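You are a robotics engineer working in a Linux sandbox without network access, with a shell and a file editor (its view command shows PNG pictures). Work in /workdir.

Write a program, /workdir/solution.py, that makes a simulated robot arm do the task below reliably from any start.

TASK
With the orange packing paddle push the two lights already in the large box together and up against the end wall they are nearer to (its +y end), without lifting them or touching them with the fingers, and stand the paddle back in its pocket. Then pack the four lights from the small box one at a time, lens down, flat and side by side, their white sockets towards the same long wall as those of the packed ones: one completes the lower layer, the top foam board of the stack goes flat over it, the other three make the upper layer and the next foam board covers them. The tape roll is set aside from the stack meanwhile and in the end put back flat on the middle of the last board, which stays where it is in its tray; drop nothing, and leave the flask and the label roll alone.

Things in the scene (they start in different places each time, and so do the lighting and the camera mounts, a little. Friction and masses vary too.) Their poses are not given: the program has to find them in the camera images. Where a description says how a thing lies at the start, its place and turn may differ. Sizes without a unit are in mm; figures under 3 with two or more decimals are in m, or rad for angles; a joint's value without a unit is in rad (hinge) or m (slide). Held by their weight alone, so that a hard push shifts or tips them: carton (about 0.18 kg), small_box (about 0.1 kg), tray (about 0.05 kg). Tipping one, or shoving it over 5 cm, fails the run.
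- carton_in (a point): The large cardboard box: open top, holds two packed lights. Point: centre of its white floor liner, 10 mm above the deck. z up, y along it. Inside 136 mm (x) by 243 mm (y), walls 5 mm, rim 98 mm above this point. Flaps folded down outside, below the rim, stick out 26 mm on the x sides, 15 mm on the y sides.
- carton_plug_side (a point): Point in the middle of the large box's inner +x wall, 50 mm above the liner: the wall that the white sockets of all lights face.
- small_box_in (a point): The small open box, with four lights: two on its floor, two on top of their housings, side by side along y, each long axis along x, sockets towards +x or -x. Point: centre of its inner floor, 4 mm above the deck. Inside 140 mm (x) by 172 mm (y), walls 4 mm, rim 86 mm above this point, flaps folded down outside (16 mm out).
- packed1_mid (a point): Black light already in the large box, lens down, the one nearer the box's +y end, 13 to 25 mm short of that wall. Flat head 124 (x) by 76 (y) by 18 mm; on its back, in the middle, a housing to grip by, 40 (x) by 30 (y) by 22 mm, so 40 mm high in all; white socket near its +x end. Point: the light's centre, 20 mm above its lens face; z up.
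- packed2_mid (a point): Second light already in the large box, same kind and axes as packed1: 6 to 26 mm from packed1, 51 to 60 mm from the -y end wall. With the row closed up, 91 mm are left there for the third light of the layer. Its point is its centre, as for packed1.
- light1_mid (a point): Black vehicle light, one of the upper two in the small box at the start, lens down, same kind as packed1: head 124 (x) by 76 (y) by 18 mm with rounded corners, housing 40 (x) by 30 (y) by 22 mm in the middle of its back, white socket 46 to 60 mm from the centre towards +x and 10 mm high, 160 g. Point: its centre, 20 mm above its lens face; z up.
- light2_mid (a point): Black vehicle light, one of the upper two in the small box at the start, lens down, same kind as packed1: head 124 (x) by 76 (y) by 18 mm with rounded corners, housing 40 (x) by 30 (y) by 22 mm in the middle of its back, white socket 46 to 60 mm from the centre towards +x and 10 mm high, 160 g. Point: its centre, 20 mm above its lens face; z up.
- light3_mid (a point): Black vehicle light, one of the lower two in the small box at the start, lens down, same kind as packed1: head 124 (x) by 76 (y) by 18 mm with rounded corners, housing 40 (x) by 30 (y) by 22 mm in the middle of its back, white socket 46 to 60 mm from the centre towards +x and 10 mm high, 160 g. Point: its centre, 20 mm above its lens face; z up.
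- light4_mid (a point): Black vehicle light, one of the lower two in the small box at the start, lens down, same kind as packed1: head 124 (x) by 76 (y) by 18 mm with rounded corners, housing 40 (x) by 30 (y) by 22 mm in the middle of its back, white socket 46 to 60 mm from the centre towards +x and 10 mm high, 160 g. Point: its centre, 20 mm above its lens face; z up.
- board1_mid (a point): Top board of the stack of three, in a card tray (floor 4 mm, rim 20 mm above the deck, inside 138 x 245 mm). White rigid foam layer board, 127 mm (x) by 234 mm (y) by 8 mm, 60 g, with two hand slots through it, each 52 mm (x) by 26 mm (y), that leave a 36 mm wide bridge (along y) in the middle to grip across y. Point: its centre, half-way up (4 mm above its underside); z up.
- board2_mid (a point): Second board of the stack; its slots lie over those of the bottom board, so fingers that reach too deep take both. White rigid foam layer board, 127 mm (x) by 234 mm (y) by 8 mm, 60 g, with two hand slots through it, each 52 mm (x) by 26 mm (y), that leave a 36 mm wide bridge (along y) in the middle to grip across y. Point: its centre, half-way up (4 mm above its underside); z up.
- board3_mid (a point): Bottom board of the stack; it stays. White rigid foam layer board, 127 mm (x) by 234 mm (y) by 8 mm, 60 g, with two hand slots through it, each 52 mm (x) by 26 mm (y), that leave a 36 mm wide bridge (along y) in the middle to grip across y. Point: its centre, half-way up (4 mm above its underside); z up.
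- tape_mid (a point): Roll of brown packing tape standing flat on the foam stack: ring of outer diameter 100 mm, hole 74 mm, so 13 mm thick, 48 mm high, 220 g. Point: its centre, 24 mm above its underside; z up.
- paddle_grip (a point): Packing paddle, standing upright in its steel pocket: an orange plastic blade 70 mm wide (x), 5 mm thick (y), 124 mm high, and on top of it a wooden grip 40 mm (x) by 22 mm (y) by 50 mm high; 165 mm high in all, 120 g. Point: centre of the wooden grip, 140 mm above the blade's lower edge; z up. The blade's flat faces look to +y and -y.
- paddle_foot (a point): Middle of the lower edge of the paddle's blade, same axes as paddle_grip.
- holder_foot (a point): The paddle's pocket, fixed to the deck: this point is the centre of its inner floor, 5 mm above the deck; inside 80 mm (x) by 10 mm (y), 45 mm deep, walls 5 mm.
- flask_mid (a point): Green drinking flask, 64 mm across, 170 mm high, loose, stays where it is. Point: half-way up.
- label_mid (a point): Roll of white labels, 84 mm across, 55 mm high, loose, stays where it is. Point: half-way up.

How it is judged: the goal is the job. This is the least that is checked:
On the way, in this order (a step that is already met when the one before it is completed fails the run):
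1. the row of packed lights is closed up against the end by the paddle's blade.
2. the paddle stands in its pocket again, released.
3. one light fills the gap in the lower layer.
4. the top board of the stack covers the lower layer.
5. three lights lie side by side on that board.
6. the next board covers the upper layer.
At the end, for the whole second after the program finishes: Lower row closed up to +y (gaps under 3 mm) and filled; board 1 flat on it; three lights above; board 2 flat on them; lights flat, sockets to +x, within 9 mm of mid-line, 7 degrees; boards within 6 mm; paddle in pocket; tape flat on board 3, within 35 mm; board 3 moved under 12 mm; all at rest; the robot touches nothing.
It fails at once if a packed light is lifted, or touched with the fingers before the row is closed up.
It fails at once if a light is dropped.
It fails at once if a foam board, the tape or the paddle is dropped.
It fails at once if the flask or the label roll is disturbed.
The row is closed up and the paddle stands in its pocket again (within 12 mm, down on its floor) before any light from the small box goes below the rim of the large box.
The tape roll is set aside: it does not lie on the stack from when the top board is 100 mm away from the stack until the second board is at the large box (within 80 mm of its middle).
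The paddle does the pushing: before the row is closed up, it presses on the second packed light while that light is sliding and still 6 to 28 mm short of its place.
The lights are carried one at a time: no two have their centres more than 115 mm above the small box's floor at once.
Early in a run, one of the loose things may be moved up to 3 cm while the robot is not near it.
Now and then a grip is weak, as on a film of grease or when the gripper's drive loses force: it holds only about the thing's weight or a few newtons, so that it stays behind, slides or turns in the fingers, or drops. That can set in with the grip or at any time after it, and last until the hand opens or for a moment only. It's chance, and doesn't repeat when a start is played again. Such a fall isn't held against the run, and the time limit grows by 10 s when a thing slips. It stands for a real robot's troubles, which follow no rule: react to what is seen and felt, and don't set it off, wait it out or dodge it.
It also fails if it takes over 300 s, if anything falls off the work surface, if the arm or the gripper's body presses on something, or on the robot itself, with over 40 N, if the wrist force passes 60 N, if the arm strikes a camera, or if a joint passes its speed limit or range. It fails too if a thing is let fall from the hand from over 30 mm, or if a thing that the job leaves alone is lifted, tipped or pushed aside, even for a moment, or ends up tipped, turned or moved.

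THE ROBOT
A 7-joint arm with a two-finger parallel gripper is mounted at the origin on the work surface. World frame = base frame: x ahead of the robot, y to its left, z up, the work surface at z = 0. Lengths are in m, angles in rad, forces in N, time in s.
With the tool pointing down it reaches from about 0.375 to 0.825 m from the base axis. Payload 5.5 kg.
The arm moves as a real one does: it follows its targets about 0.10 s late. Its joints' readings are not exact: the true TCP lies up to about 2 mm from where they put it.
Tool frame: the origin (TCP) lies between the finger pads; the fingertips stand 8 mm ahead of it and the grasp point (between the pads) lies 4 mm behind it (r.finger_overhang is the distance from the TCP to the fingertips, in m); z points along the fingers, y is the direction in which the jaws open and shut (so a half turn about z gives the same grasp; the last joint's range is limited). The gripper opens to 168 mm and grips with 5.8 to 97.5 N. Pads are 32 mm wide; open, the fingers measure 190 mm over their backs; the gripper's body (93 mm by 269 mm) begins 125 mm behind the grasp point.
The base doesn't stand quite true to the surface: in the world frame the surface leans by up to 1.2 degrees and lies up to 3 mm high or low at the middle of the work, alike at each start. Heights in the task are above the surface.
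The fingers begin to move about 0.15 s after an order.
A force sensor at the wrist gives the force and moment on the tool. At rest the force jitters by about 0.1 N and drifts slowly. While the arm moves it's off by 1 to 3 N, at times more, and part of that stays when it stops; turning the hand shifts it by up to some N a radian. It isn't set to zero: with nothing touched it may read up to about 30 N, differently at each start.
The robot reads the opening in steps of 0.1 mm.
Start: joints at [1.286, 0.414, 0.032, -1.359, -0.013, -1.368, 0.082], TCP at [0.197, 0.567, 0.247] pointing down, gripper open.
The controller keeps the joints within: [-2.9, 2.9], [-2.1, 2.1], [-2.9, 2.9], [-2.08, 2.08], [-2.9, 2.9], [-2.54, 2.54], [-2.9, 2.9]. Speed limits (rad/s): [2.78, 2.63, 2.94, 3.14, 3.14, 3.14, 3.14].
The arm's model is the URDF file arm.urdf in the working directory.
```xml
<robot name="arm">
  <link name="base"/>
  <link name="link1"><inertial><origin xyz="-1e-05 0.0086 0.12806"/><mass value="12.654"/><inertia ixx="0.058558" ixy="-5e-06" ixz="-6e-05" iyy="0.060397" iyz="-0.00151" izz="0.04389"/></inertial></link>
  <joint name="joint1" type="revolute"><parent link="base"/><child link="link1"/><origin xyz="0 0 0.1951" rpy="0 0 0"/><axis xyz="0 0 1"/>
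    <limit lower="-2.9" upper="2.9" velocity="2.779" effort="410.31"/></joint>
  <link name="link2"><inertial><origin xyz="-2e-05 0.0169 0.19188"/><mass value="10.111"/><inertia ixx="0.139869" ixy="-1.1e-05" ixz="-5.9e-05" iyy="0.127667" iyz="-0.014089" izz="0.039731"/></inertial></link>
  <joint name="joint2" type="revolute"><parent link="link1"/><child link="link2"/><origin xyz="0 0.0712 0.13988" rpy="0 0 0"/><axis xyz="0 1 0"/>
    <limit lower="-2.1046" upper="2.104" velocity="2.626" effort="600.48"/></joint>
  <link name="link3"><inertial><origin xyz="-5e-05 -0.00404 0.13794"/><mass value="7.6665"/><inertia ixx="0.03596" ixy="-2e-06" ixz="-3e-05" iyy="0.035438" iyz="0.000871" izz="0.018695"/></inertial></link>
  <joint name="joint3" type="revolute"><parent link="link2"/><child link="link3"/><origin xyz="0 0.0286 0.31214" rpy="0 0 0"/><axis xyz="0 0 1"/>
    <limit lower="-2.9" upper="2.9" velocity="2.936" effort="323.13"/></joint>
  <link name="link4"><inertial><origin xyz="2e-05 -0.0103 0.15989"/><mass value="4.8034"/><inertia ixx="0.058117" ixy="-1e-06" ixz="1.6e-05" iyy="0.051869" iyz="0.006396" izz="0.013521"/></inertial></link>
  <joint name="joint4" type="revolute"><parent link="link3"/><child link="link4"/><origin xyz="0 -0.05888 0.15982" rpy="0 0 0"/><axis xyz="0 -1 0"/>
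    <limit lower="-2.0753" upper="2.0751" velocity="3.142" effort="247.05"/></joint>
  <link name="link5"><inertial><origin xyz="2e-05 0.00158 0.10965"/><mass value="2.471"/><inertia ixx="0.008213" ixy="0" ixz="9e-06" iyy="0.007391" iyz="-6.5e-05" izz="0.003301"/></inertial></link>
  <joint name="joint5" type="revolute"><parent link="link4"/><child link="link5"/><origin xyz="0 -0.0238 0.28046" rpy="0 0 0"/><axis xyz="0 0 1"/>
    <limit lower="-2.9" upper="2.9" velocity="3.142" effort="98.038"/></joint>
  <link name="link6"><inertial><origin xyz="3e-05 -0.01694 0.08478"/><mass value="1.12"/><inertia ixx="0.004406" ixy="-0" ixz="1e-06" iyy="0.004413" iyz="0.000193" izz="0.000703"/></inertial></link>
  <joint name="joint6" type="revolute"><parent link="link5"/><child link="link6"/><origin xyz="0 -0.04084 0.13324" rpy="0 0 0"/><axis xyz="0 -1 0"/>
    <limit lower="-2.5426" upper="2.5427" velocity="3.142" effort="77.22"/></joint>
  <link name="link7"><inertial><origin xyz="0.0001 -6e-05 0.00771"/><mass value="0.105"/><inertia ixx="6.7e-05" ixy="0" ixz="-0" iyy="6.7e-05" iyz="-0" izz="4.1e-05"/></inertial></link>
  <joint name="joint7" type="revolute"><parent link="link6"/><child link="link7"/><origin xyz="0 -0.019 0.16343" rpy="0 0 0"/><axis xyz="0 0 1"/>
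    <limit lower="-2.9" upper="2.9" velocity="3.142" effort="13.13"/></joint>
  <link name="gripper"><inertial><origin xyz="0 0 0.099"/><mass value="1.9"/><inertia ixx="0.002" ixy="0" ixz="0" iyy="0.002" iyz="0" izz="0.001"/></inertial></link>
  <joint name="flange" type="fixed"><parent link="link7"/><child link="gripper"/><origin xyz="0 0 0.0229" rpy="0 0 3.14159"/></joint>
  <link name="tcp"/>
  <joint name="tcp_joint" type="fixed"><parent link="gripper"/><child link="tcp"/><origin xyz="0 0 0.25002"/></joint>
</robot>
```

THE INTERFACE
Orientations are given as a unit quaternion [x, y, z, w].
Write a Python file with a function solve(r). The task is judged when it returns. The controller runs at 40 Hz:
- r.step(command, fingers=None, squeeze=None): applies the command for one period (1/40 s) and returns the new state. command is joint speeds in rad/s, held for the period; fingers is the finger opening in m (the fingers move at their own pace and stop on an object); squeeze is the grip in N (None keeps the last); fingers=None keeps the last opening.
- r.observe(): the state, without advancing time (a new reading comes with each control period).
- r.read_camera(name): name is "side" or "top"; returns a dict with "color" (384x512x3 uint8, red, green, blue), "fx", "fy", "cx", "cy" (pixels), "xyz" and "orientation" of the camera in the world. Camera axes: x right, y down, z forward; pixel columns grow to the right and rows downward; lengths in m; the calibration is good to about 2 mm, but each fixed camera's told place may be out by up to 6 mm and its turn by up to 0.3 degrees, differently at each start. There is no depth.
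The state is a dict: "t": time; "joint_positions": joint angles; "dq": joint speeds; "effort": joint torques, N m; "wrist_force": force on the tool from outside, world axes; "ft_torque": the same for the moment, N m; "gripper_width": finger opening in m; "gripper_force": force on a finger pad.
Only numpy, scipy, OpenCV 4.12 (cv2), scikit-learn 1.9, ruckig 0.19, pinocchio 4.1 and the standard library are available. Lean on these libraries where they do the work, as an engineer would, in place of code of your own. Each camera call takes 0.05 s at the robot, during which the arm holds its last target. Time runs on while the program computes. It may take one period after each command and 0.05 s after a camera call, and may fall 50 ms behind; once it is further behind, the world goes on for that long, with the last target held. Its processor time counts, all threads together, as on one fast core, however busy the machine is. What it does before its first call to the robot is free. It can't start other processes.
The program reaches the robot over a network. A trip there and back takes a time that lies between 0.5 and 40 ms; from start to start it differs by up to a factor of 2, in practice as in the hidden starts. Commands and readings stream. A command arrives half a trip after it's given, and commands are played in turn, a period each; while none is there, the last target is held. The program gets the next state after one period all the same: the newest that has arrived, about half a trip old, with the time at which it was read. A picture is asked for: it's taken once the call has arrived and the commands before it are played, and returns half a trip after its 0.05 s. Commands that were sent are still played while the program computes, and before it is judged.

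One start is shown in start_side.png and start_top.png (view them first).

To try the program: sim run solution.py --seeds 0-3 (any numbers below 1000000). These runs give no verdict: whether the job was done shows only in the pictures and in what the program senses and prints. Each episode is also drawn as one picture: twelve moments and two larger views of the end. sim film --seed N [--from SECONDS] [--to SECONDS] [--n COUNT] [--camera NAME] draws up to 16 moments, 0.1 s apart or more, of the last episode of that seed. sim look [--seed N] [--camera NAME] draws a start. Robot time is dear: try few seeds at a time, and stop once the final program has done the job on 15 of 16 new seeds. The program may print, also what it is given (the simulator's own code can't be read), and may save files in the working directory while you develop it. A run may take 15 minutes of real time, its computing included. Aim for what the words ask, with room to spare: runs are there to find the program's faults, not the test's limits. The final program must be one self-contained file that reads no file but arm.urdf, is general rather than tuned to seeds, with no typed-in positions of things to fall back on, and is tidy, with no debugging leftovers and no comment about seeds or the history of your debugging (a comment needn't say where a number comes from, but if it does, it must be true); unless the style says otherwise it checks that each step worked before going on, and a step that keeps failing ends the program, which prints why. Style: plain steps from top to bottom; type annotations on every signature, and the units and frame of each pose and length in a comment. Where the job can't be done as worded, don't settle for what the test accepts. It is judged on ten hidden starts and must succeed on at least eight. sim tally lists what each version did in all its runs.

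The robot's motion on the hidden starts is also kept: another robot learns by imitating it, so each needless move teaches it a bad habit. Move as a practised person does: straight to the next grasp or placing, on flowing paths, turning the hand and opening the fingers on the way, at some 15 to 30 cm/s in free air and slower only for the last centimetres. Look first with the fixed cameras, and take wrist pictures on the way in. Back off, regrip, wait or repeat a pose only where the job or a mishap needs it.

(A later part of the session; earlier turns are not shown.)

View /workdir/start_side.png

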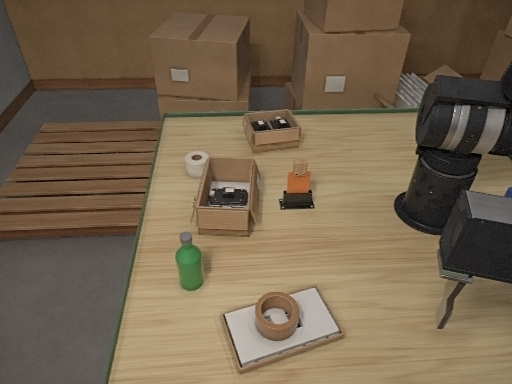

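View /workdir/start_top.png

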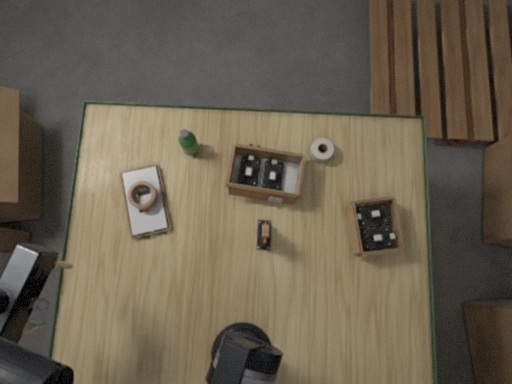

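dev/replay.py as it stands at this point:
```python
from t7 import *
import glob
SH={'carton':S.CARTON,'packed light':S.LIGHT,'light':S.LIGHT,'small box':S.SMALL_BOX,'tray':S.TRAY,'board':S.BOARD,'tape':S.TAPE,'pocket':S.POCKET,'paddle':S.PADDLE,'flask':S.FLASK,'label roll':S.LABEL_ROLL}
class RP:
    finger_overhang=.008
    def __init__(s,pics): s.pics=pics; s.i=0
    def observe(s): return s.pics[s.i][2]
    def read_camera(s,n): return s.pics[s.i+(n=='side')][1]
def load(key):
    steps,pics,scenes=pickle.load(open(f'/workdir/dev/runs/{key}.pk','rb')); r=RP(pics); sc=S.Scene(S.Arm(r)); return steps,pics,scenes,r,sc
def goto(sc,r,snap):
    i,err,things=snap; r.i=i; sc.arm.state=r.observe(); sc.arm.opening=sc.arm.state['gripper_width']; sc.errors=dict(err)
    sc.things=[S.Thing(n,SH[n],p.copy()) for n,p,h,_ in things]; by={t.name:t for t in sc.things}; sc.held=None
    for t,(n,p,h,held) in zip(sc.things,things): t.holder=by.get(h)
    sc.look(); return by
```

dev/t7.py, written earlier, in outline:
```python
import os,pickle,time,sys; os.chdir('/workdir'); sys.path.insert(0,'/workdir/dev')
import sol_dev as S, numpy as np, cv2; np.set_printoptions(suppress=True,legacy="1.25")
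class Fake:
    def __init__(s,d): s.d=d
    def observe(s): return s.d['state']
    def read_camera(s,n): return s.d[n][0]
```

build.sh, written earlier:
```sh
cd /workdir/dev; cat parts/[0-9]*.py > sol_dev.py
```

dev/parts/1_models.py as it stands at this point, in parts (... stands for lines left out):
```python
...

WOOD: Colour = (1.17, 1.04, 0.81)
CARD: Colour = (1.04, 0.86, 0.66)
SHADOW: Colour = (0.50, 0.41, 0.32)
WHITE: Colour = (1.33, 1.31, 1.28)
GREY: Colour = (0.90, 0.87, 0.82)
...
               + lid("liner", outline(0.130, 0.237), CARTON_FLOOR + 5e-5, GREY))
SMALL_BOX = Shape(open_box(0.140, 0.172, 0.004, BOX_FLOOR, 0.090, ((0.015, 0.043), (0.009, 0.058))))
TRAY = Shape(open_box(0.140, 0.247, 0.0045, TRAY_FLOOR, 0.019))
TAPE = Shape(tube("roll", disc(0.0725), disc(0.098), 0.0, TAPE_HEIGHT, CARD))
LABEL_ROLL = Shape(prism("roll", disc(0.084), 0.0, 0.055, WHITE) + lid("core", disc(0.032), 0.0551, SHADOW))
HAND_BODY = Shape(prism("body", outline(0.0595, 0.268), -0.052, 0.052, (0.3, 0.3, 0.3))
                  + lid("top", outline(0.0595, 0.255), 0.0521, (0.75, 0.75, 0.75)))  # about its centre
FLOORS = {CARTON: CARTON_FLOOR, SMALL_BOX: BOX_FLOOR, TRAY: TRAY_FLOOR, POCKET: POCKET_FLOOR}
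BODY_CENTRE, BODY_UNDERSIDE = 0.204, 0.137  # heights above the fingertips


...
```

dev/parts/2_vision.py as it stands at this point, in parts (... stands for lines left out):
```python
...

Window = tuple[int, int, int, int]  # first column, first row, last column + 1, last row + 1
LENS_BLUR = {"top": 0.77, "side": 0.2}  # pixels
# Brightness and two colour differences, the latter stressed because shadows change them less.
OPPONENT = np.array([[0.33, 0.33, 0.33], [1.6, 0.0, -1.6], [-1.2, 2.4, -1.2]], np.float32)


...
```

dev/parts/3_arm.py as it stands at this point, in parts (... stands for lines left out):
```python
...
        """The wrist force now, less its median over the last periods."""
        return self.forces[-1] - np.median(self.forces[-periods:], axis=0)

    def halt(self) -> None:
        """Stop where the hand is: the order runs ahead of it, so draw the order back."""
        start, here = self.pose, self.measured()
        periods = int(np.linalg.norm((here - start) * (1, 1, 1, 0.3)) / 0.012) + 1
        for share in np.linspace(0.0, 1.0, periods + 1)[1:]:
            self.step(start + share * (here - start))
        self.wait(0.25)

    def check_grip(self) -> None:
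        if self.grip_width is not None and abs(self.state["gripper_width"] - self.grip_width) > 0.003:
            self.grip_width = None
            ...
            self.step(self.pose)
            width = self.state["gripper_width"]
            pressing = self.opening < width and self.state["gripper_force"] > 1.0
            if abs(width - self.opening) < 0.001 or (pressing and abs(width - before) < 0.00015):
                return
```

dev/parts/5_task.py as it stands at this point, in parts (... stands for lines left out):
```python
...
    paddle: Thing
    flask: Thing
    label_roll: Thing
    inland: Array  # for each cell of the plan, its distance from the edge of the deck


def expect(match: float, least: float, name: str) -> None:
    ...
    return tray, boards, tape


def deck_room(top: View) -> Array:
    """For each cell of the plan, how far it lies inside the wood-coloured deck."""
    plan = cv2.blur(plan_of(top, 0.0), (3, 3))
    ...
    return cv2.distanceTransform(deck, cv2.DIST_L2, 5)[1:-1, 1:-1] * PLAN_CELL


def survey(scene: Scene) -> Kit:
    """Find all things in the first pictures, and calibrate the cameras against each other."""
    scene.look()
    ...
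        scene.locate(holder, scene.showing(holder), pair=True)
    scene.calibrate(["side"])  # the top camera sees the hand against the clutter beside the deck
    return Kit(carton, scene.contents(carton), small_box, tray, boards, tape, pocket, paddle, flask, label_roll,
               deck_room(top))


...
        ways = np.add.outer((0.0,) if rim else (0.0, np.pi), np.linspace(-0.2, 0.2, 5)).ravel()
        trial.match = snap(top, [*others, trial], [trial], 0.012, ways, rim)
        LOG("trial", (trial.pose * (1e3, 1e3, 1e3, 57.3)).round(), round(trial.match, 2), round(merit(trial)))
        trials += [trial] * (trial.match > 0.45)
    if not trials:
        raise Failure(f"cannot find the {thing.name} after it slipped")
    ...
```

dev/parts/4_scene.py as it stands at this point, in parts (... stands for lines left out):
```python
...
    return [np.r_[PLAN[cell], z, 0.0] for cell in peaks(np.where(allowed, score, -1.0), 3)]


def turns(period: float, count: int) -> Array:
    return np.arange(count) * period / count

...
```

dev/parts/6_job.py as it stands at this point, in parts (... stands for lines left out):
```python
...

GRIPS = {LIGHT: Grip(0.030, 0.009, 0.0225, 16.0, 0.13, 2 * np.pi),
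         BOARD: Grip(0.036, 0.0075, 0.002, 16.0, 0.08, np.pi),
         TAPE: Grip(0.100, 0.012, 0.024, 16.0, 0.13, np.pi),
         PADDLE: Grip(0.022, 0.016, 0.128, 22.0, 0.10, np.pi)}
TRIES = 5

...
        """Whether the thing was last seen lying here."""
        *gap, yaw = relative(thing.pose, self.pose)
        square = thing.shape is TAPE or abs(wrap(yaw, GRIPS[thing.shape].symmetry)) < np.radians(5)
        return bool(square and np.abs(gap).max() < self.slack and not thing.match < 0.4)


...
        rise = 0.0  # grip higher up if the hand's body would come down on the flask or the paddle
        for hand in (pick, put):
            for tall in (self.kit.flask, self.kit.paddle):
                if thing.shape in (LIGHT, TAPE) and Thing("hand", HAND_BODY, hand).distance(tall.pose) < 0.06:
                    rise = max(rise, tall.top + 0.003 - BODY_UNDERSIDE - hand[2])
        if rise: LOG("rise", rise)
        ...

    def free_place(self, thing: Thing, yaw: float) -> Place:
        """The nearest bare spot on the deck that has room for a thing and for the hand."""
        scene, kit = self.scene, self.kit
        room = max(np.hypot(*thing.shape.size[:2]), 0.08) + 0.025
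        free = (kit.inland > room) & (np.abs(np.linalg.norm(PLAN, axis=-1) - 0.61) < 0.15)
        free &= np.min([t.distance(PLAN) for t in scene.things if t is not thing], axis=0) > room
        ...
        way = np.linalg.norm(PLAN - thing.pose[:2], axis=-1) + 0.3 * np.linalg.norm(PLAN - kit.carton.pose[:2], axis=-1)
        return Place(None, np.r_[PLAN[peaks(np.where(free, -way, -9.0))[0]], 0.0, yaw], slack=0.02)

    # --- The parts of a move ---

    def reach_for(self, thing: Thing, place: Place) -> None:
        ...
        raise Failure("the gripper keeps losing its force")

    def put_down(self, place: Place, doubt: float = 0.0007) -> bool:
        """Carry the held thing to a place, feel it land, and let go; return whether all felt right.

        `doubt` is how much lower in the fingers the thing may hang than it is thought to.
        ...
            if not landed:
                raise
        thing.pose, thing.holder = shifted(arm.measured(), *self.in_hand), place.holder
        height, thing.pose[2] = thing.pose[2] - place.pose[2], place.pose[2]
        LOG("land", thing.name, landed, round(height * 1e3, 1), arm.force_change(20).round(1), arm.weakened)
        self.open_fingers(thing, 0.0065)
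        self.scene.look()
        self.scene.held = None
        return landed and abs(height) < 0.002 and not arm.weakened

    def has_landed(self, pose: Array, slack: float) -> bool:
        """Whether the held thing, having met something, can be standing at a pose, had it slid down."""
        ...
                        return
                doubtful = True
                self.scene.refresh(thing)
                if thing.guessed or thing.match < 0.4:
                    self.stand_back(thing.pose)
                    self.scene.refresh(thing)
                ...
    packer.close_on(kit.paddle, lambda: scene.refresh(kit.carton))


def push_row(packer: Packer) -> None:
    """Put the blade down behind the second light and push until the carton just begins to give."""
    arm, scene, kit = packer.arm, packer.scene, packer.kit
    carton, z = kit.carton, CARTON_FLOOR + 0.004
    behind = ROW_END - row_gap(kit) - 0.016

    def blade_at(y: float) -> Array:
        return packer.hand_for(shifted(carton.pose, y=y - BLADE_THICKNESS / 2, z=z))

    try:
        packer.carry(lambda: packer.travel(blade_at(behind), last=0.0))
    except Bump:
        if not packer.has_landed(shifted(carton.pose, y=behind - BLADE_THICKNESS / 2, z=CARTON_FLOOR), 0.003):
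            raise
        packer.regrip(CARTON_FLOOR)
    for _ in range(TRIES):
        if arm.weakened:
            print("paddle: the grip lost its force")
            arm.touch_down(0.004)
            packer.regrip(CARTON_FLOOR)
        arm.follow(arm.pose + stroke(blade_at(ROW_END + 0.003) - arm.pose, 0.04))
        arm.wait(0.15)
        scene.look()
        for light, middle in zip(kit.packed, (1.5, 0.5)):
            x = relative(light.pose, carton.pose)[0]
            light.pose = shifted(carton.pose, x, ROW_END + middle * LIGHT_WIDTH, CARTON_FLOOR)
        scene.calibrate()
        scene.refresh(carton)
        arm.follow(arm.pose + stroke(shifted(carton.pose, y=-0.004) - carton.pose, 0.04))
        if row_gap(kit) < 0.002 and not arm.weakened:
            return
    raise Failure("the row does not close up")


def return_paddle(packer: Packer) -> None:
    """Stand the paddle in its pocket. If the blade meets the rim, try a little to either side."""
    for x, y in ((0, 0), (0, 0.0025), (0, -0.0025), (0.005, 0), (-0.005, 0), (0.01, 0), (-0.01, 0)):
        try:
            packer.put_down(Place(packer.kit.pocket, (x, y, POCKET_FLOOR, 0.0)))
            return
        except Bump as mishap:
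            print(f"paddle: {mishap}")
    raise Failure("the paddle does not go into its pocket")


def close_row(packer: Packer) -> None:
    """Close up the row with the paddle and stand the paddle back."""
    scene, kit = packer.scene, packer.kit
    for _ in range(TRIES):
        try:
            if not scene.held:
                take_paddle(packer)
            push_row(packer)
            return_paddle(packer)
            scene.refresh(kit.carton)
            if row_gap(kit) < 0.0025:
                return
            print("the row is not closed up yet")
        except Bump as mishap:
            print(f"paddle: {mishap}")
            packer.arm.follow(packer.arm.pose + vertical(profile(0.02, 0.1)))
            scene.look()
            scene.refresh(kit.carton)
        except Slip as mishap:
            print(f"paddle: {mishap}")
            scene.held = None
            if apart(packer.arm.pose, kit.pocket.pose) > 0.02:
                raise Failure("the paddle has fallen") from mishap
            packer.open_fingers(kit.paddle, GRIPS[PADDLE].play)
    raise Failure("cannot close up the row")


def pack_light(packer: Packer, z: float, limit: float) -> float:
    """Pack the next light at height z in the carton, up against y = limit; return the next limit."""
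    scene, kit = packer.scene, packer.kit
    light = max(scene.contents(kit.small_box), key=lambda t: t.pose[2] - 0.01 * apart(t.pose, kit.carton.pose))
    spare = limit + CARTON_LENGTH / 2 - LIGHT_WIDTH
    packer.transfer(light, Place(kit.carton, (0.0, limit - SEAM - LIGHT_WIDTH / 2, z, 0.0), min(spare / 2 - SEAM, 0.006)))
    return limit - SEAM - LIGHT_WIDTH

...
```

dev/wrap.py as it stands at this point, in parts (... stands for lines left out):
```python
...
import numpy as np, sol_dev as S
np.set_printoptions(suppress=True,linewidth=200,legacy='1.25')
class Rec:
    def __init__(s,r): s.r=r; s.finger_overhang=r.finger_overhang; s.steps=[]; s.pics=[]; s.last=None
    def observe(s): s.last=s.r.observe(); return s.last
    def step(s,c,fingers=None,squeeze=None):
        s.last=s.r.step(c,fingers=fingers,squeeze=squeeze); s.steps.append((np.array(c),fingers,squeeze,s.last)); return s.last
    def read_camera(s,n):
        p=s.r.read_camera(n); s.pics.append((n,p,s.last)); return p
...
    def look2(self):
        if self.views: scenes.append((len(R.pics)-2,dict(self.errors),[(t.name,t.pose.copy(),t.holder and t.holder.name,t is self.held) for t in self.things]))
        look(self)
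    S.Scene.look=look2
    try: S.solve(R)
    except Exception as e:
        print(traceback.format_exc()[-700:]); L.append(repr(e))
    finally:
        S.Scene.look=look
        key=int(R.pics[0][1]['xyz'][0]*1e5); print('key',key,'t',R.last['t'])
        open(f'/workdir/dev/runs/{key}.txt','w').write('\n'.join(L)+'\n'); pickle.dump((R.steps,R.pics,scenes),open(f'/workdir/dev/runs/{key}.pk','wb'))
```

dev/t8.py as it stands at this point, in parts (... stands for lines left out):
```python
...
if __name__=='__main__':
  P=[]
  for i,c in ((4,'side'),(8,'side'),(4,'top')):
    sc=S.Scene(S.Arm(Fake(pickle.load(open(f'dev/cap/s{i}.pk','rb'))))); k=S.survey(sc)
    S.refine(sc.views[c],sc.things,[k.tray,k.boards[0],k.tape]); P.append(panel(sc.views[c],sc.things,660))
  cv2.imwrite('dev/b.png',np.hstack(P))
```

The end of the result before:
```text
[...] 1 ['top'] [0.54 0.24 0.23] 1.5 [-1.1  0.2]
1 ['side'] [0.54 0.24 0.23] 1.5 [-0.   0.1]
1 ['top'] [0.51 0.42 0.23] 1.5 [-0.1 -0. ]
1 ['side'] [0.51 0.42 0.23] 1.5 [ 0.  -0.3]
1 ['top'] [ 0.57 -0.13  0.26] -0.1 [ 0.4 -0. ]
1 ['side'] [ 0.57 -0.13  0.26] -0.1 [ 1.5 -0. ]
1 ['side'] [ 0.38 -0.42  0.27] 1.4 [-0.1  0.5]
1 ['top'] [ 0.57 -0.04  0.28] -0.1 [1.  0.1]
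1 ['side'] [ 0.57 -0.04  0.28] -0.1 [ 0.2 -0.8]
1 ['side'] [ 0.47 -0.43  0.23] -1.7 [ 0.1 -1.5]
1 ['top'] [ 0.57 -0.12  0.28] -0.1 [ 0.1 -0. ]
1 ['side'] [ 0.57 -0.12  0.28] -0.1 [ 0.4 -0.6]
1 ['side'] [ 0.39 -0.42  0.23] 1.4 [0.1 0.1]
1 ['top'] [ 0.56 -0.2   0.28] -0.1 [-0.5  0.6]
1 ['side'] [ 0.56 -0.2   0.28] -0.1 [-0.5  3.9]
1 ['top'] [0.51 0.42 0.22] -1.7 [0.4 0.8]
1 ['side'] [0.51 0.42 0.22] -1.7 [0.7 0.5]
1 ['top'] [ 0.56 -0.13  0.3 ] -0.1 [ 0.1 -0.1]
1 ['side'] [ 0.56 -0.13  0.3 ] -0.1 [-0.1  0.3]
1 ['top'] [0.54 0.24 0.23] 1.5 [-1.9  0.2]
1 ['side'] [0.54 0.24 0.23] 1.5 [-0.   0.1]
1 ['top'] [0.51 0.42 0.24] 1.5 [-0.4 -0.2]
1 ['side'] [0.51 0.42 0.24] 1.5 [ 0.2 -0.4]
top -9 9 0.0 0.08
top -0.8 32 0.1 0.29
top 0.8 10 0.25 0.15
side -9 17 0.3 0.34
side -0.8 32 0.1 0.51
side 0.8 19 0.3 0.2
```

```bash
cd /workdir/dev; sed -i 's/BODY_CENTRE, BODY_UNDERSIDE = 0.204,/BODY_CENTRE, BODY_UNDERSIDE = 0.2074,/' parts/1_models.py; sh build.sh; cat > b2.py <<'E'
from replay import *
from t8 import panel
P=[]
for key in ('28773','28053','26321','27469'):
    steps,pics,scenes,r,sc=load(key)
    for sn in scenes[::-1]:
        by=goto(sc,r,sn); t=by['tape']
        if t.holder is None and not any(x[3] and x[0]=='tape' for x in sn[2]) and min(S.shares_seen(v,sc.things,[[t]])[0] for v in sc.views.values())>.5:
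            row=[]
            for n,v in sc.views.items():
                p0=t.pose.copy(); m=S.snap(v,sc.things,[t],.04); p1=t.pose.copy(); S.refine(v,sc.things,[t]); row.append(panel(v,sc.things,250))
                w=S.DEBUG['window']; dr=S.draw(v.camera,sc.things,w,1); im=S.cut(v.image,w)
                print(key,n,round(m,2),((p1-p0)*1e3).round(1)[:2],((t.pose-p0)*1e3).round(1)[:2],'deck',np.median(im[dr.faces==0],0).round(2),[np.median(im[(dr.owner[dr.faces]==sc.things.index(t))&f[dr.faces]],0).round(2) for f in(dr.normal[:,2]>.5,dr.normal[:,2]<.5)]); t.pose=p0
            P.append(np.hstack(row)); break
cv2.imwrite('dev/b.png',np.hstack(P))
E
python b2.py
```

View /workdir/dev/b.png

```text
Traceback (most recent call last):
  File "/workdir/dev/b2.py", line 7, in <module>
    by=goto(sc,r,sn); t=by['tape']
                        ~~^^^^^^^^
KeyError: 'tape'
```

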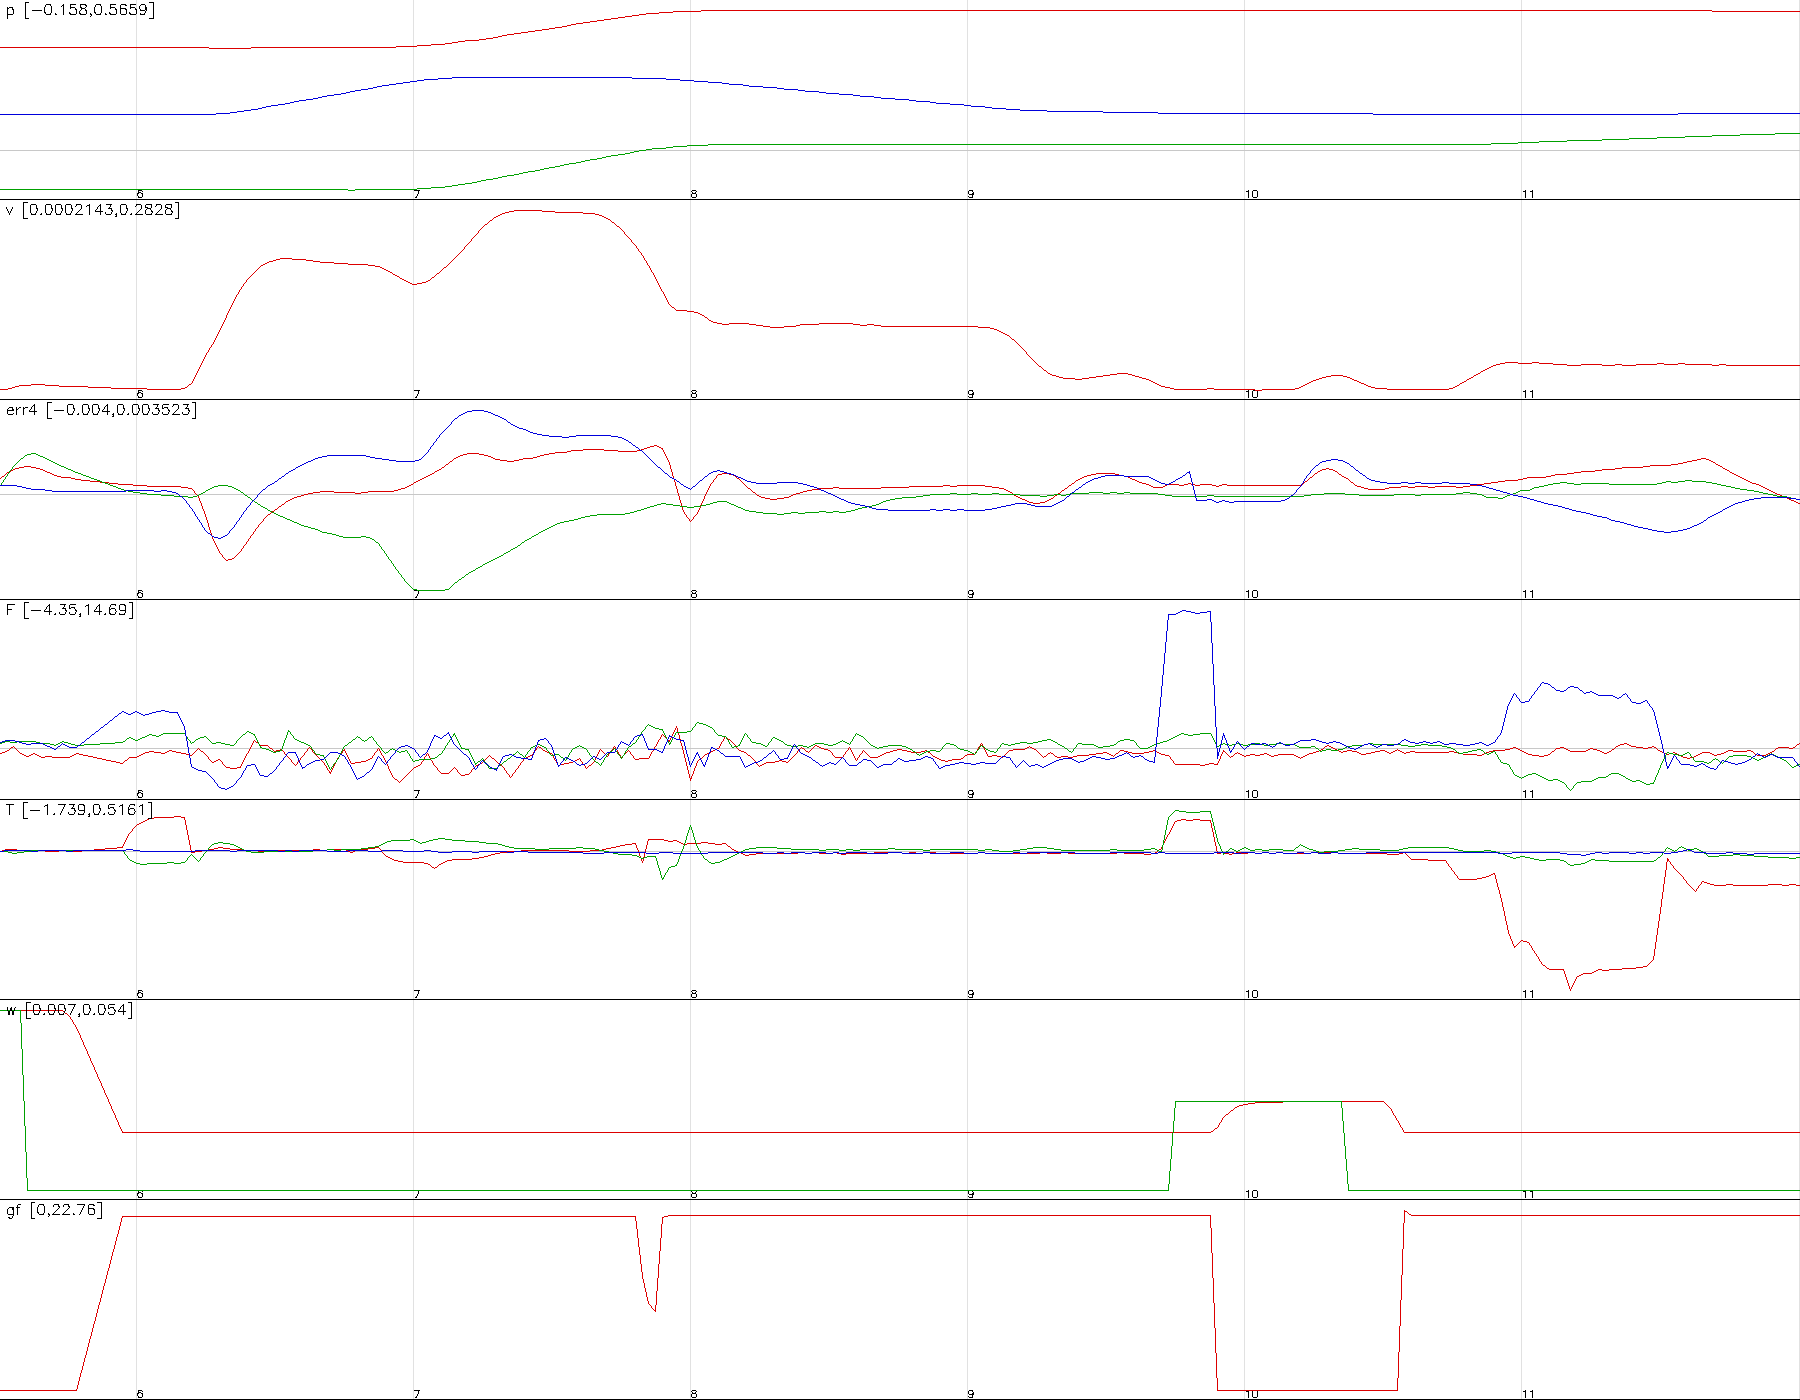

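```bash
cd /workdir/dev; sed -i "s/t=by\['tape'\]/t=by.get('tape')/; s/if t.holder is None/if t and t.holder is None/; s/>.5:/>.3:/" b2.py; python b2.py
```

View /workdir/dev/b.png

```text
28053 top 0.52 [-0.1 -3.6] [ 0.1 -0.2] deck [1.29 1.13 0.9 ] [array([1.07, 0.86, 0.66], dtype=float32), array([0.75, 0.59, 0.43], dtype=float32)]
28053 side 0.56 [0.5 3.3] [-0.4  2.9] deck [1.31 1.11 0.86] [array([1.1 , 0.83, 0.59], dtype=float32), array([0.95, 0.69, 0.45], dtype=float32)]
26321 top 0.46 [-3.4  4. ] [-1.   0.6] deck [1.18 1.06 0.8 ] [array([1.04, 0.84, 0.62], dtype=float32), array([0.97, 0.8 , 0.57], dtype=float32)]
26321 side 0.7 [-0. -0.] [ 1.  -4.2] deck [1.25 1.13 0.87] [array([1.03, 0.8 , 0.57], dtype=float32), array([0.84, 0.61, 0.38], dtype=float32)]
27469 top 0.62 [-0.3 -3.7] [-0.1 -1.4] deck [1.2  1.05 0.84] [array([0.93, 0.76, 0.58], dtype=float32), array([0.6 , 0.46, 0.31], dtype=float32)]
27469 side 0.72 [0.2 3.3] [0.3 2.6] deck [1.26 1.06 0.79] [array([0.95, 0.71, 0.48], dtype=float32), array([0.88, 0.65, 0.42], dtype=float32)]
```

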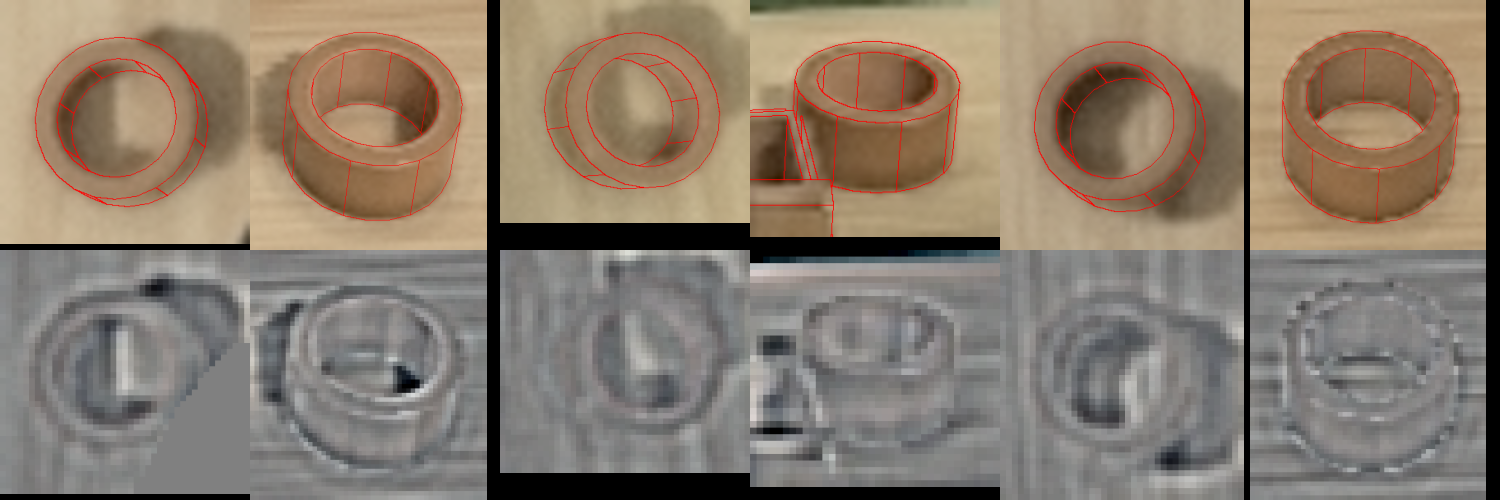

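```bash
cd /workdir/dev; python - <<'E'
def sub(f,*pairs):
    s=open(f'parts/{f}.py').read()
    for a,b in pairs:
        assert a in s,(f,a); s=s.replace(a,b)
    open(f'parts/{f}.py','w').write(s)
sub('1_models',("disc(0.098), 0.0, TAPE_HEIGHT, CARD)","disc(0.098), 0.0, TAPE_HEIGHT, BROWN)"),("SHADOW: Colour","BROWN: Colour = (1.05, 0.81, 0.57)\nSHADOW: Colour"))
sub('2_vision',("""# Brightness and two colour differences, the latter stressed because shadows change them less.
OPPONENT = np.array([[0.33, 0.33, 0.33], [1.6, 0.0, -1.6], [-1.2, 2.4, -1.2]], np.float32)""","""# Brightness and two colour differences, which are stressed because shadows on the deck leave them be.
OPPONENT = np.array([[0.3, 0.3, 0.3], [-1.2, 0.0, 1.7], [-2.7, 3.0, 0.0]], np.float32)"""))
sub('3_arm',('''    def halt(self) -> None:
        """Stop where the hand is: the order runs ahead of it, so draw the order back."""
        start, here = self.pose, self.measured()
''','''    def halt(self) -> None:
        """Stop where the hand is, yielding to any force. The order runs ahead, so it is drawn back."""
        push = self.force_change(20)
        start, here = self.pose, self.measured() + np.r_[0.0007 * push / max(np.linalg.norm(push), BUMP_FORCE), 0.0]
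'''),('''        self.wait(0.25)
''','''        self.wait(0.25)
        del self.forces[:-1]
'''),('''abs(width - before) < 0.00015):
                return
''','''abs(width - before) < 0.00015):
                break
        del self.forces[:-1]
'''))
sub('5_task',('''    inland: Array  # for each cell of the plan, its distance from the edge of the deck
''','''    inland: Array  # x, y of spots on the deck, well away from its edge
'''))
s=open('parts/5_task.py').read()
i=s.index('def deck_room'); j=s.index('def survey')
s=s[:i]+'''def inland_spots(top: View) -> Array:
    """A grid of x, y within reach, at least 0.11 inside the edge of the wood-coloured deck."""
    cell = 0.01
    grid = np.dstack(np.mgrid[0.0:0.9:cell, -0.75:0.75:cell])
    pixels = top.camera.project(np.insert(grid, 2, 0.0, axis=2)).astype(np.float32)
    red, _, blue = cv2.split(cv2.remap(cv2.blur(top.image, (3, 3)), pixels, None, cv2.INTER_LINEAR))
    wood = cv2.morphologyEx(((blue < 0.85 * red) & (red > 0.7)).astype(np.uint8), cv2.MORPH_OPEN, np.ones((7, 7)))
    edge = max(cv2.findContours(wood, cv2.RETR_EXTERNAL, cv2.CHAIN_APPROX_SIMPLE)[0], key=cv2.contourArea)
    deck = np.pad(cv2.fillConvexPoly(np.zeros_like(wood), cv2.convexHull(edge), 1), 1)
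    inland = cv2.distanceTransform(deck, cv2.DIST_L2, 5)[1:-1, 1:-1] * cell > 0.11
    return grid[inland & (np.abs(np.linalg.norm(grid, axis=2) - 0.61) < 0.155)]


'''+s[j:].replace("deck_room(top)","inland_spots(top)").replace("(trial.match > 0.45)","(trial.match > least_match(thing))")
open('parts/5_task.py','w').write(s)
sub('4_scene',("def turns(",'''def least_match(thing: Thing) -> float:
    """The correlation below which a thing is taken not to be there. The tape is faint on the wood."""
    return 0.25 if thing.shape is TAPE else 0.45


def turns('''))
s=open('parts/6_job.py').read()
i=s.index('        scene, kit = self.scene, self.kit\n        room'); j=s.index('    # --- The parts')
s=s[:i]+'''        kit, spots = self.kit, self.kit.inland
        others = [t for t in self.scene.things if t is not thing]
        reach = np.maximum(thing.shape.size[:2], (0.0, GRIPS[thing.shape].width / 2 + 0.03)) + 0.02
        free = np.min([t.distance(spots) for t in others], axis=0) > reach.min()
        for corner in outline(*(2 * (reach - reach.min() / 2))) @ turn(yaw)[:2, :2].T:
            free &= np.min([t.distance(spots + corner) for t in others], axis=0) > reach.min() / 2
        body = Thing("hand", HAND_BODY, np.array([0.0, 0.0, 0.0, yaw]))
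        for tall in (kit.flask, kit.paddle):
            free &= body.distance(tall.pose[:2] - spots) > BODY_BERTH + 0.01
        if not free.any():
            raise Failure(f"there is no room to put the {thing.name} aside")
        way = np.linalg.norm(spots - thing.pose[:2], axis=1) + 0.3 * np.linalg.norm(spots - kit.carton.pose[:2], axis=1)
        return Place(None, np.r_[spots[free][np.argmin(way[free])], 0.0, yaw], slack=0.03)

'''+s[j:]
open('parts/6_job.py','w').write(s)
sub('6_job',("distance(tall.pose) < 0.06:","distance(tall.pose) < BODY_BERTH:"),("TRIES = 5\n","BODY_BERTH = 0.06  # kept between the hand's body and the middle of the flask or the paddle\nTRIES = 5\n"),
("Grip(0.100, 0.012, 0.024,","Grip(0.100, 0.012, 0.018,"),("Grip(0.022, 0.016, 0.128, 22.0, 0.10,","Grip(0.022, 0.016, 0.118, 20.0, 0.12,"),
("not thing.match < 0.4)","not thing.match < least_match(thing))"),("thing.match < 0.4:","thing.match < least_match(thing):"),
("        return landed and abs(height) < 0.002 and not arm.weakened\n","        return landed\n"),("return whether all felt right","return whether it landed"),
('''        height, thing.pose[2] = thing.pose[2] - place.pose[2], place.pose[2]
        LOG("land", thing.name, landed, round(height * 1e3, 1),''','''        height, thing.pose[2] = thing.pose[2] - place.pose[2], place.pose[2]
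        LOG("land", thing.name, landed, round(height * 1e3, 1), (relative(thing.pose, place.pose) * (1e3, 1e3, 1e3, 57.3)).round(1),'''))
s=open('parts/6_job.py').read()
i=s.index('def push_row'); j=s.index('def pack_light')
s=s[:i]+'''def push_row(packer: Packer) -> None:
    """Put the blade down behind the second light and push until the carton just begins to give."""
    arm, scene, kit = packer.arm, packer.scene, packer.kit
    carton, behind = kit.carton, ROW_END - row_gap(kit) - 0.016

    def blade_at(y: float, above_floor: float = 0.004) -> Array:
        """The paddle's pose in the deck frame when its +y face is at y in the carton."""
        return shifted(carton.pose, y=y - BLADE_THICKNESS / 2, z=CARTON_FLOOR + above_floor)

    def renew_grip() -> None:
        print("paddle: it may have slid in the fingers")
        packer.regrip(CARTON_FLOOR)
        arm.follow(arm.pose + vertical(profile(0.004, CREEP_SPEED)))

    try:
        packer.carry(lambda: packer.travel(packer.hand_for(blade_at(behind))))
    except Bump:
        if not packer.has_landed(blade_at(behind, 0.0), 0.003):
            raise
        renew_grip()
    for _ in range(TRIES):
        if arm.weakened:
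            arm.touch_down(0.005)
            renew_grip()
        arm.follow(arm.pose + stroke(packer.hand_for(blade_at(ROW_END + 0.003)) - arm.pose, 0.04))
        arm.wait(0.15)
        scene.look()
        for light, middle in zip(kit.packed, (1.5, 0.5)):
            x = relative(light.pose, carton.pose)[0]
            light.pose = shifted(carton.pose, x, ROW_END + middle * LIGHT_WIDTH, CARTON_FLOOR)
        scene.calibrate()
        scene.refresh(carton)
        arm.follow(arm.pose + stroke(shifted(carton.pose, y=-0.004) - carton.pose, 0.04))
        if row_gap(kit) < 0.002 and not arm.weakened:
            return
    raise Failure("the row does not close up")


def return_paddle(packer: Packer) -> None:
    """Stand the paddle in its pocket. If the blade meets the rim, try a little to either side."""
    for x, y in ((0, 0), (0, 0.0025), (0, -0.0025), (0.006, 0), (-0.006, 0), (0.012, 0), (-0.012, 0)):
        try:
            packer.put_down(Place(packer.kit.pocket, (x, y, POCKET_FLOOR, 0.0)))
            return
        except Bump as mishap:
            print(f"paddle: {mishap}")
            packer.in_hand[2] = POCKET_RIM - packer.arm.pose[2]
    raise Failure("the paddle does not go into its pocket")


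def close_row(packer: Packer) -> None:
    """Close up the row with the paddle and stand the paddle back."""
    arm, scene, kit = packer.arm, packer.scene, packer.kit
    for _ in range(TRIES):
        try:
            if not scene.held:
                take_paddle(packer)
            push_row(packer)
            return_paddle(packer)
        except Bump as mishap:
            print(f"paddle: {mishap}")
            arm.follow(arm.pose + vertical(profile(0.02, 0.1)))
            scene.look()
        except Slip as mishap:
            print(f"paddle: {mishap}")
            packer.open_fingers(kit.paddle, GRIPS[PADDLE].play)
            scene.held, kit.paddle.pose = None, shifted(kit.pocket.pose, z=POCKET_FLOOR)
            packer.stand_back(arm.pose)
            scene.refresh(kit.pocket)
            if max(explained(v, [t for t in scene.things if t is not kit.paddle], kit.paddle) for v in scene.views.values()) < 30:
                raise Failure("the paddle has fallen") from mishap
        scene.refresh(kit.carton)
        if not scene.held and row_gap(kit) < 0.0025:
            return
    raise Failure("cannot close up the row")


'''+s[j:]
open('parts/6_job.py','w').write(s)
s=open('wrap.py').read()
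s=s.replace('''        s.last=s.r.step(c,''','''        if s.force_open>0: s.force_open-=1; fingers=s.open_to
        s.last=s.r.step(c,''').replace("s.last=None","s.last=None; s.force_open=0")
s=s.replace("    try: S.solve(R)",'''    follow=S.Arm.follow; put=S.Packer.put_down; rng=np.random.default_rng(); done=set(); armed=[None]
    cfg=eval(open('/workdir/dev/inject.txt').read())
    def put2(self,place,**k):
        t=self.scene.held; tag=(id(t),id(place.holder))
        if not k and t.name in cfg and tag not in done:
            done.add(tag)
            if rng.random()<cfg[t.name]: armed[0]=rng.uniform(*cfg.get('when',(.08,.7)))
        return put(self,place,**k)
    def follow2(self,path,opening=None):
        if armed[0] is not None and self.grip_width is not None:
            n=int(armed[0]*len(path)); armed[0]=None
            def gen():
                for i,p in enumerate(path):
                    if i==n: R.force_open=14; R.open_to=self.grip_width+.005; S.LOG('INJECT',p.round(3))
                    yield p
            class P:
                def __iter__(s): return gen()
                def __getitem__(s,i): return path[i]
                def __array__(s,*a,**k): return path
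            return follow(self,P(),opening)
        return follow(self,path,opening)
    S.Arm.follow=follow2; S.Packer.put_down=put2
    try: S.solve(R)''').replace("        S.Scene.look=look\n","        S.Scene.look=look; S.Arm.follow=follow; S.Packer.put_down=put\n")
open('wrap.py','w').write(s)
E
sh build.sh; python b2.py | cut -c1-50; cat >> t7.py <<'E'
E
OMP_NUM_THREADS=1 python t7.py | grep -v "^    " | cut -c1-130; cat > b3.py <<'E'
from t7 import *
for i in range(24):
    p=S.Packer(Fake(pickle.load(open(f'dev/cap/s{i}.pk','rb')))); k=p.kit; pl=p.free_place(k.tape,k.tray.pose[3]); print(k.tray.pose[:2].round(2),pl.pose[:2].round(2),round(S.apart(pl.pose,k.tape.pose),2),len(k.inland),k.inland.min(0),k.inland.max(0), round(min(np.hypot(*t.pose[:2]) for t in p.scene.contents(k.small_box)),3),round(np.hypot(*k.pocket.pose[:2]),3))
E
python b3.py
```

```text
28053 top 0.55 [-0.1 -3.6] [ 0.1 -0.2] deck [1.29 
28053 side 0.71 [0.5 3.3] [-0.4  2.9] deck [1.31 1
26321 top 0.69 [0. 0.] [-0.6  0.6] deck [1.18 1.06
26321 side 0.81 [-0. -0.] [ 1.  -4.2] deck [1.25 1
27469 top 0.58 [-0.3 -3.7] [-0.1 -1.4] deck [1.2  
27469 side 0.81 [0.2 3.3] [0.3 2.5] deck [1.26 1.0
s0.pk 0.99 [0.72 0.75 0.9  0.91 0.45 0.56] [0.6  0.58 0.65 0.87] [0.87, 0.85, 0.86, 0.78, 0.8, 0.9] [('side', [1.6, 1.0, 0.0, 0.2]
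s1.pk 0.8 [0.74 0.72 0.84 0.83 0.45 0.45] [0.61 0.61 0.84 0.58] [0.84, 0.89, 0.84, 0.7, 0.79, 0.89] [('side', [2.2, 1.3, 0.0, -0.0
s10.pk 0.85 [0.77 0.83 0.79 0.72 0.52 0.47] [0.59 0.56 0.86 0.61] [0.86, 0.87, 0.88, 0.75, 0.8, 0.87] [('side', [2.1, 3.6, 0.0, -0
s11.pk 0.8 [0.82 0.74 0.76 0.78 0.53 0.44] [0.63 0.59 0.65 0.83] [0.83, 0.85, 0.84, 0.77, 0.78, 0.88] [('side', [0.1, -4.7, 0.0, -
s12.pk 0.82 [0.78 0.71 0.73 0.76 0.44 0.43] [0.4  0.48 0.64 0.83] [0.83, 0.81, 0.89, 0.66, 0.69, 0.85] [('side', [-1.7, -0.6, 0.0,
s13.pk 0.86 [0.79 0.76 0.71 0.82 0.49 0.4 ] [0.56 0.54 0.85 0.54] [0.85, 0.88, 0.85, 0.75, 0.79, 0.87] [('side', [-3.3, -2.7, 0.0,
s14.pk 0.9 [0.69 0.67 0.82 0.81 0.44 0.36] [0.5  0.42 0.8  0.63] [0.8, 0.8, 0.9, 0.65, 0.62, 0.86] [('side', [1.4, -0.6, 0.0, 0.6]
s15.pk 0.77 [0.62 0.87 0.64 0.86 0.57 0.5 ] [0.54 0.55 0.8  0.63] [0.8, 0.85, 0.85, 0.76, 0.72, 0.85] [('side', [2.3, 3.3, 0.0, -0
s16.pk 0.77 [0.75 0.79 0.76 0.72 0.36 0.5 ] [0.47 0.5  0.63 0.87] [0.87, 0.69, 0.88, 0.74, 0.68, 0.85] []
s17.pk 0.83 [0.81 0.88 0.81 0.9  0.46 0.51] [0.51 0.53 0.86 0.57] [0.86, 0.81, 0.89, 0.77, 0.73, 0.9] []
s18.pk 0.95 [0.74 0.74 0.89 0.82 0.44 0.43] [0.56 0.58 0.82 0.59] [0.82, 0.84, 0.89, 0.74, 0.8, 0.89] [('side', [3.0, 4.7, 0.0, -0
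s19.pk 0.89 [0.78 0.77 0.89 0.92 0.44 0.43] [0.51 0.54 0.64 0.83] [0.83, 0.84, 0.84, 0.68, 0.74, 0.88] [('side', [3.5, -0.7, 0.0, 
s2.pk 0.79 [0.73 0.74 0.73 0.81 0.41 0.35] [0.53 0.58 0.59 0.8 ] [0.8, 0.85, 0.85, 0.61, 0.74, 0.87] [('side', [1.1, 2.4, 0.0, -0.
s20.pk 0.96 [0.73 0.78 0.78 0.77 0.45 0.48] [0.62 0.59 0.85 0.64] [0.85, 0.87, 0.87, 0.73, 0.74, 0.88] [('side', [3.0, -1.2, 0.0, 
s21.pk 0.84 [0.76 0.66 0.82 0.69 0.46 0.42] [0.49 0.44 0.53 0.78] [0.78, 0.83, 0.88, 0.76, 0.65, 0.86] [('side', [0.1, 0.9, 0.0, 1
s22.pk 0.86 [0.63 0.63 0.82 0.83 0.55 0.33] [0.51 0.42 0.8  0.59] [0.8, 0.85, 0.87, 0.72, 0.69, 0.78] [('side', [-2.0, -5.3, 0.0, 
s23.pk 0.82 [0.63 0.65 0.8  0.79 0.42 0.53] [0.52 0.51 0.78 0.62] [0.78, 0.82, 0.88, 0.79, 0.68, 0.87] [('side', [-3.2, -3.8, 0.0,
s3.pk 0.9 [0.71 0.79 0.75 0.69 0.42 0.41] [0.53 0.56 0.57 0.84] [0.84, 0.88, 0.85, 0.71, 0.75, 0.85] [('side', [8.4, 6.8, 0.0, 0.1
s4.pk 0.9 [0.73 0.74 0.78 0.78 0.42 0.5 ] [0.56 0.6  0.63 0.84] [0.84, 0.83, 0.91, 0.74, 0.8, 0.89] [('side', [1.2, -0.3, 0.0, -0.
s5.pk 0.73 [0.81 0.82 0.73 0.65 0.36 0.49] [0.51 0.47 0.59 0.87] [0.87, 0.75, 0.89, 0.75, 0.73, 0.88] [('side', [0.1, -0.8, 0.0, 0
s6.pk 0.88 [0.71 0.83 0.81 0.67 0.53 0.36] [0.56 0.51 0.79 0.6 ] [0.79, 0.81, 0.85, 0.63, 0.72, 0.86] [('side', [-0.3, 0.0, 0.0, -
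s7.pk 0.98 [0.84 0.91 0.79 0.87 0.51 0.49] [0.55 0.59 0.59 0.83] [0.83, 0.82, 0.89, 0.8, 0.8, 0.87] [('side', [2.7, 4.0, 0.0, -0.5
s8.pk 0.8 [0.76 0.77 0.75 0.78 0.47 0.58] [0.54 0.53 0.87 0.63] [0.87, 0.86, 0.91, 0.79, 0.73, 0.86] [('side', [6.3, 5.3, 0.0, 0.1
s9.pk 0.82 [0.89 0.72 0.74 0.89 0.48 0.56] [0.61 0.53 0.63 0.84] [0.84, 0.85, 0.87, 0.74, 0.73, 0.87] [('side', [-3.6, -5.6, 0.0, 
[0.44 0.38] [0.45 0.53] 0.14 4160 [ 0.11 -0.54] [0.76 0.55] 0.518 0.443
[0.57 0.4 ] [0.46 0.26] 0.19 4160 [ 0.11 -0.54] [0.76 0.55] 0.49 0.419
[0.44 0.36] [0.46 0.51] 0.15 4195 [ 0.11 -0.55] [0.76 0.55] 0.637 0.435
[0.51 0.42] [0.54 0.27] 0.14 4175 [ 0.11 -0.55] [0.76 0.55] 0.576 0.435
[0.53 0.35] [0.54 0.5 ] 0.14 4193 [ 0.11 -0.55] [0.76 0.55] 0.542 0.425
[ 0.37 -0.35] [ 0.42 -0.21] 0.14 4117 [ 0.11 -0.54] [0.76 0.54] 0.567 0.452
[0.46 0.29] [0.45 0.14] 0.16 4148 [ 0.11 -0.54] [0.76 0.55] 0.656 0.471
[ 0.49 -0.27] [ 0.5  -0.42] 0.15 4245 [ 0.11 -0.56] [0.76 0.55] 0.586 0.423
[ 0.44 -0.34] [ 0.52 -0.21] 0.15 4117 [ 0.11 -0.54] [0.76 0.54] 0.598 0.43
[ 0.42 -0.25] [ 0.49 -0.11] 0.16 4160 [ 0.11 -0.55] [0.76 0.54] 0.603 0.426
[0.46 0.3 ] [0.62 0.12] 0.23 4160 [ 0.11 -0.54] [0.76 0.55] 0.593 0.443
[ 0.43 -0.32] [ 0.46 -0.47] 0.14 4160 [ 0.11 -0.55] [0.76 0.54] 0.496 0.428
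[0.5  0.31] [0.47 0.17] 0.15 4132 [ 0.11 -0.54] [0.76 0.55] 0.628 0.452
[0.43 0.42] [0.41 0.26] 0.17 4186 [ 0.11 -0.55] [0.76 0.55] 0.575 0.436
[ 0.48 -0.4 ] [ 0.48 -0.25] 0.14 4160 [ 0.11 -0.55] [0.76 0.54] 0.588 0.446
[ 0.43 -0.35] [ 0.41 -0.49] 0.14 4258 [ 0.11 -0.58] [0.76 0.55] 0.594 0.432
[0.45 0.31] [0.61 0.16] 0.2 4160 [ 0.11 -0.55] [0.76 0.54] 0.568 0.425
[ 0.54 -0.32] [ 0.55 -0.47] 0.14 4160 [ 0.11 -0.54] [0.76 0.55] 0.605 0.433
[ 0.47 -0.37] [ 0.49 -0.23] 0.14 4160 [ 0.11 -0.54] [0.76 0.55] 0.596 0.423
[ 0.44 -0.33] [ 0.48 -0.47] 0.15 4157 [ 0.11 -0.54] [0.76 0.55] 0.438 0.429
[ 0.48 -0.41] [ 0.45 -0.55] 0.14 4232 [ 0.11 -0.57] [0.76 0.54] 0.569 0.428
[ 0.47 -0.29] [ 0.51 -0.14] 0.16 4150 [ 0.11 -0.54] [0.76 0.55] 0.603 0.447
[0.48 0.4 ] [0.48 0.25] 0.15 4147 [ 0.11 -0.55] [0.76 0.54] 0.545 0.43
[ 0.47 -0.45] [ 0.52 -0.31] 0.15 4170 [ 0.11 -0.55] [0.76 0.55] 0.548 0.422
```

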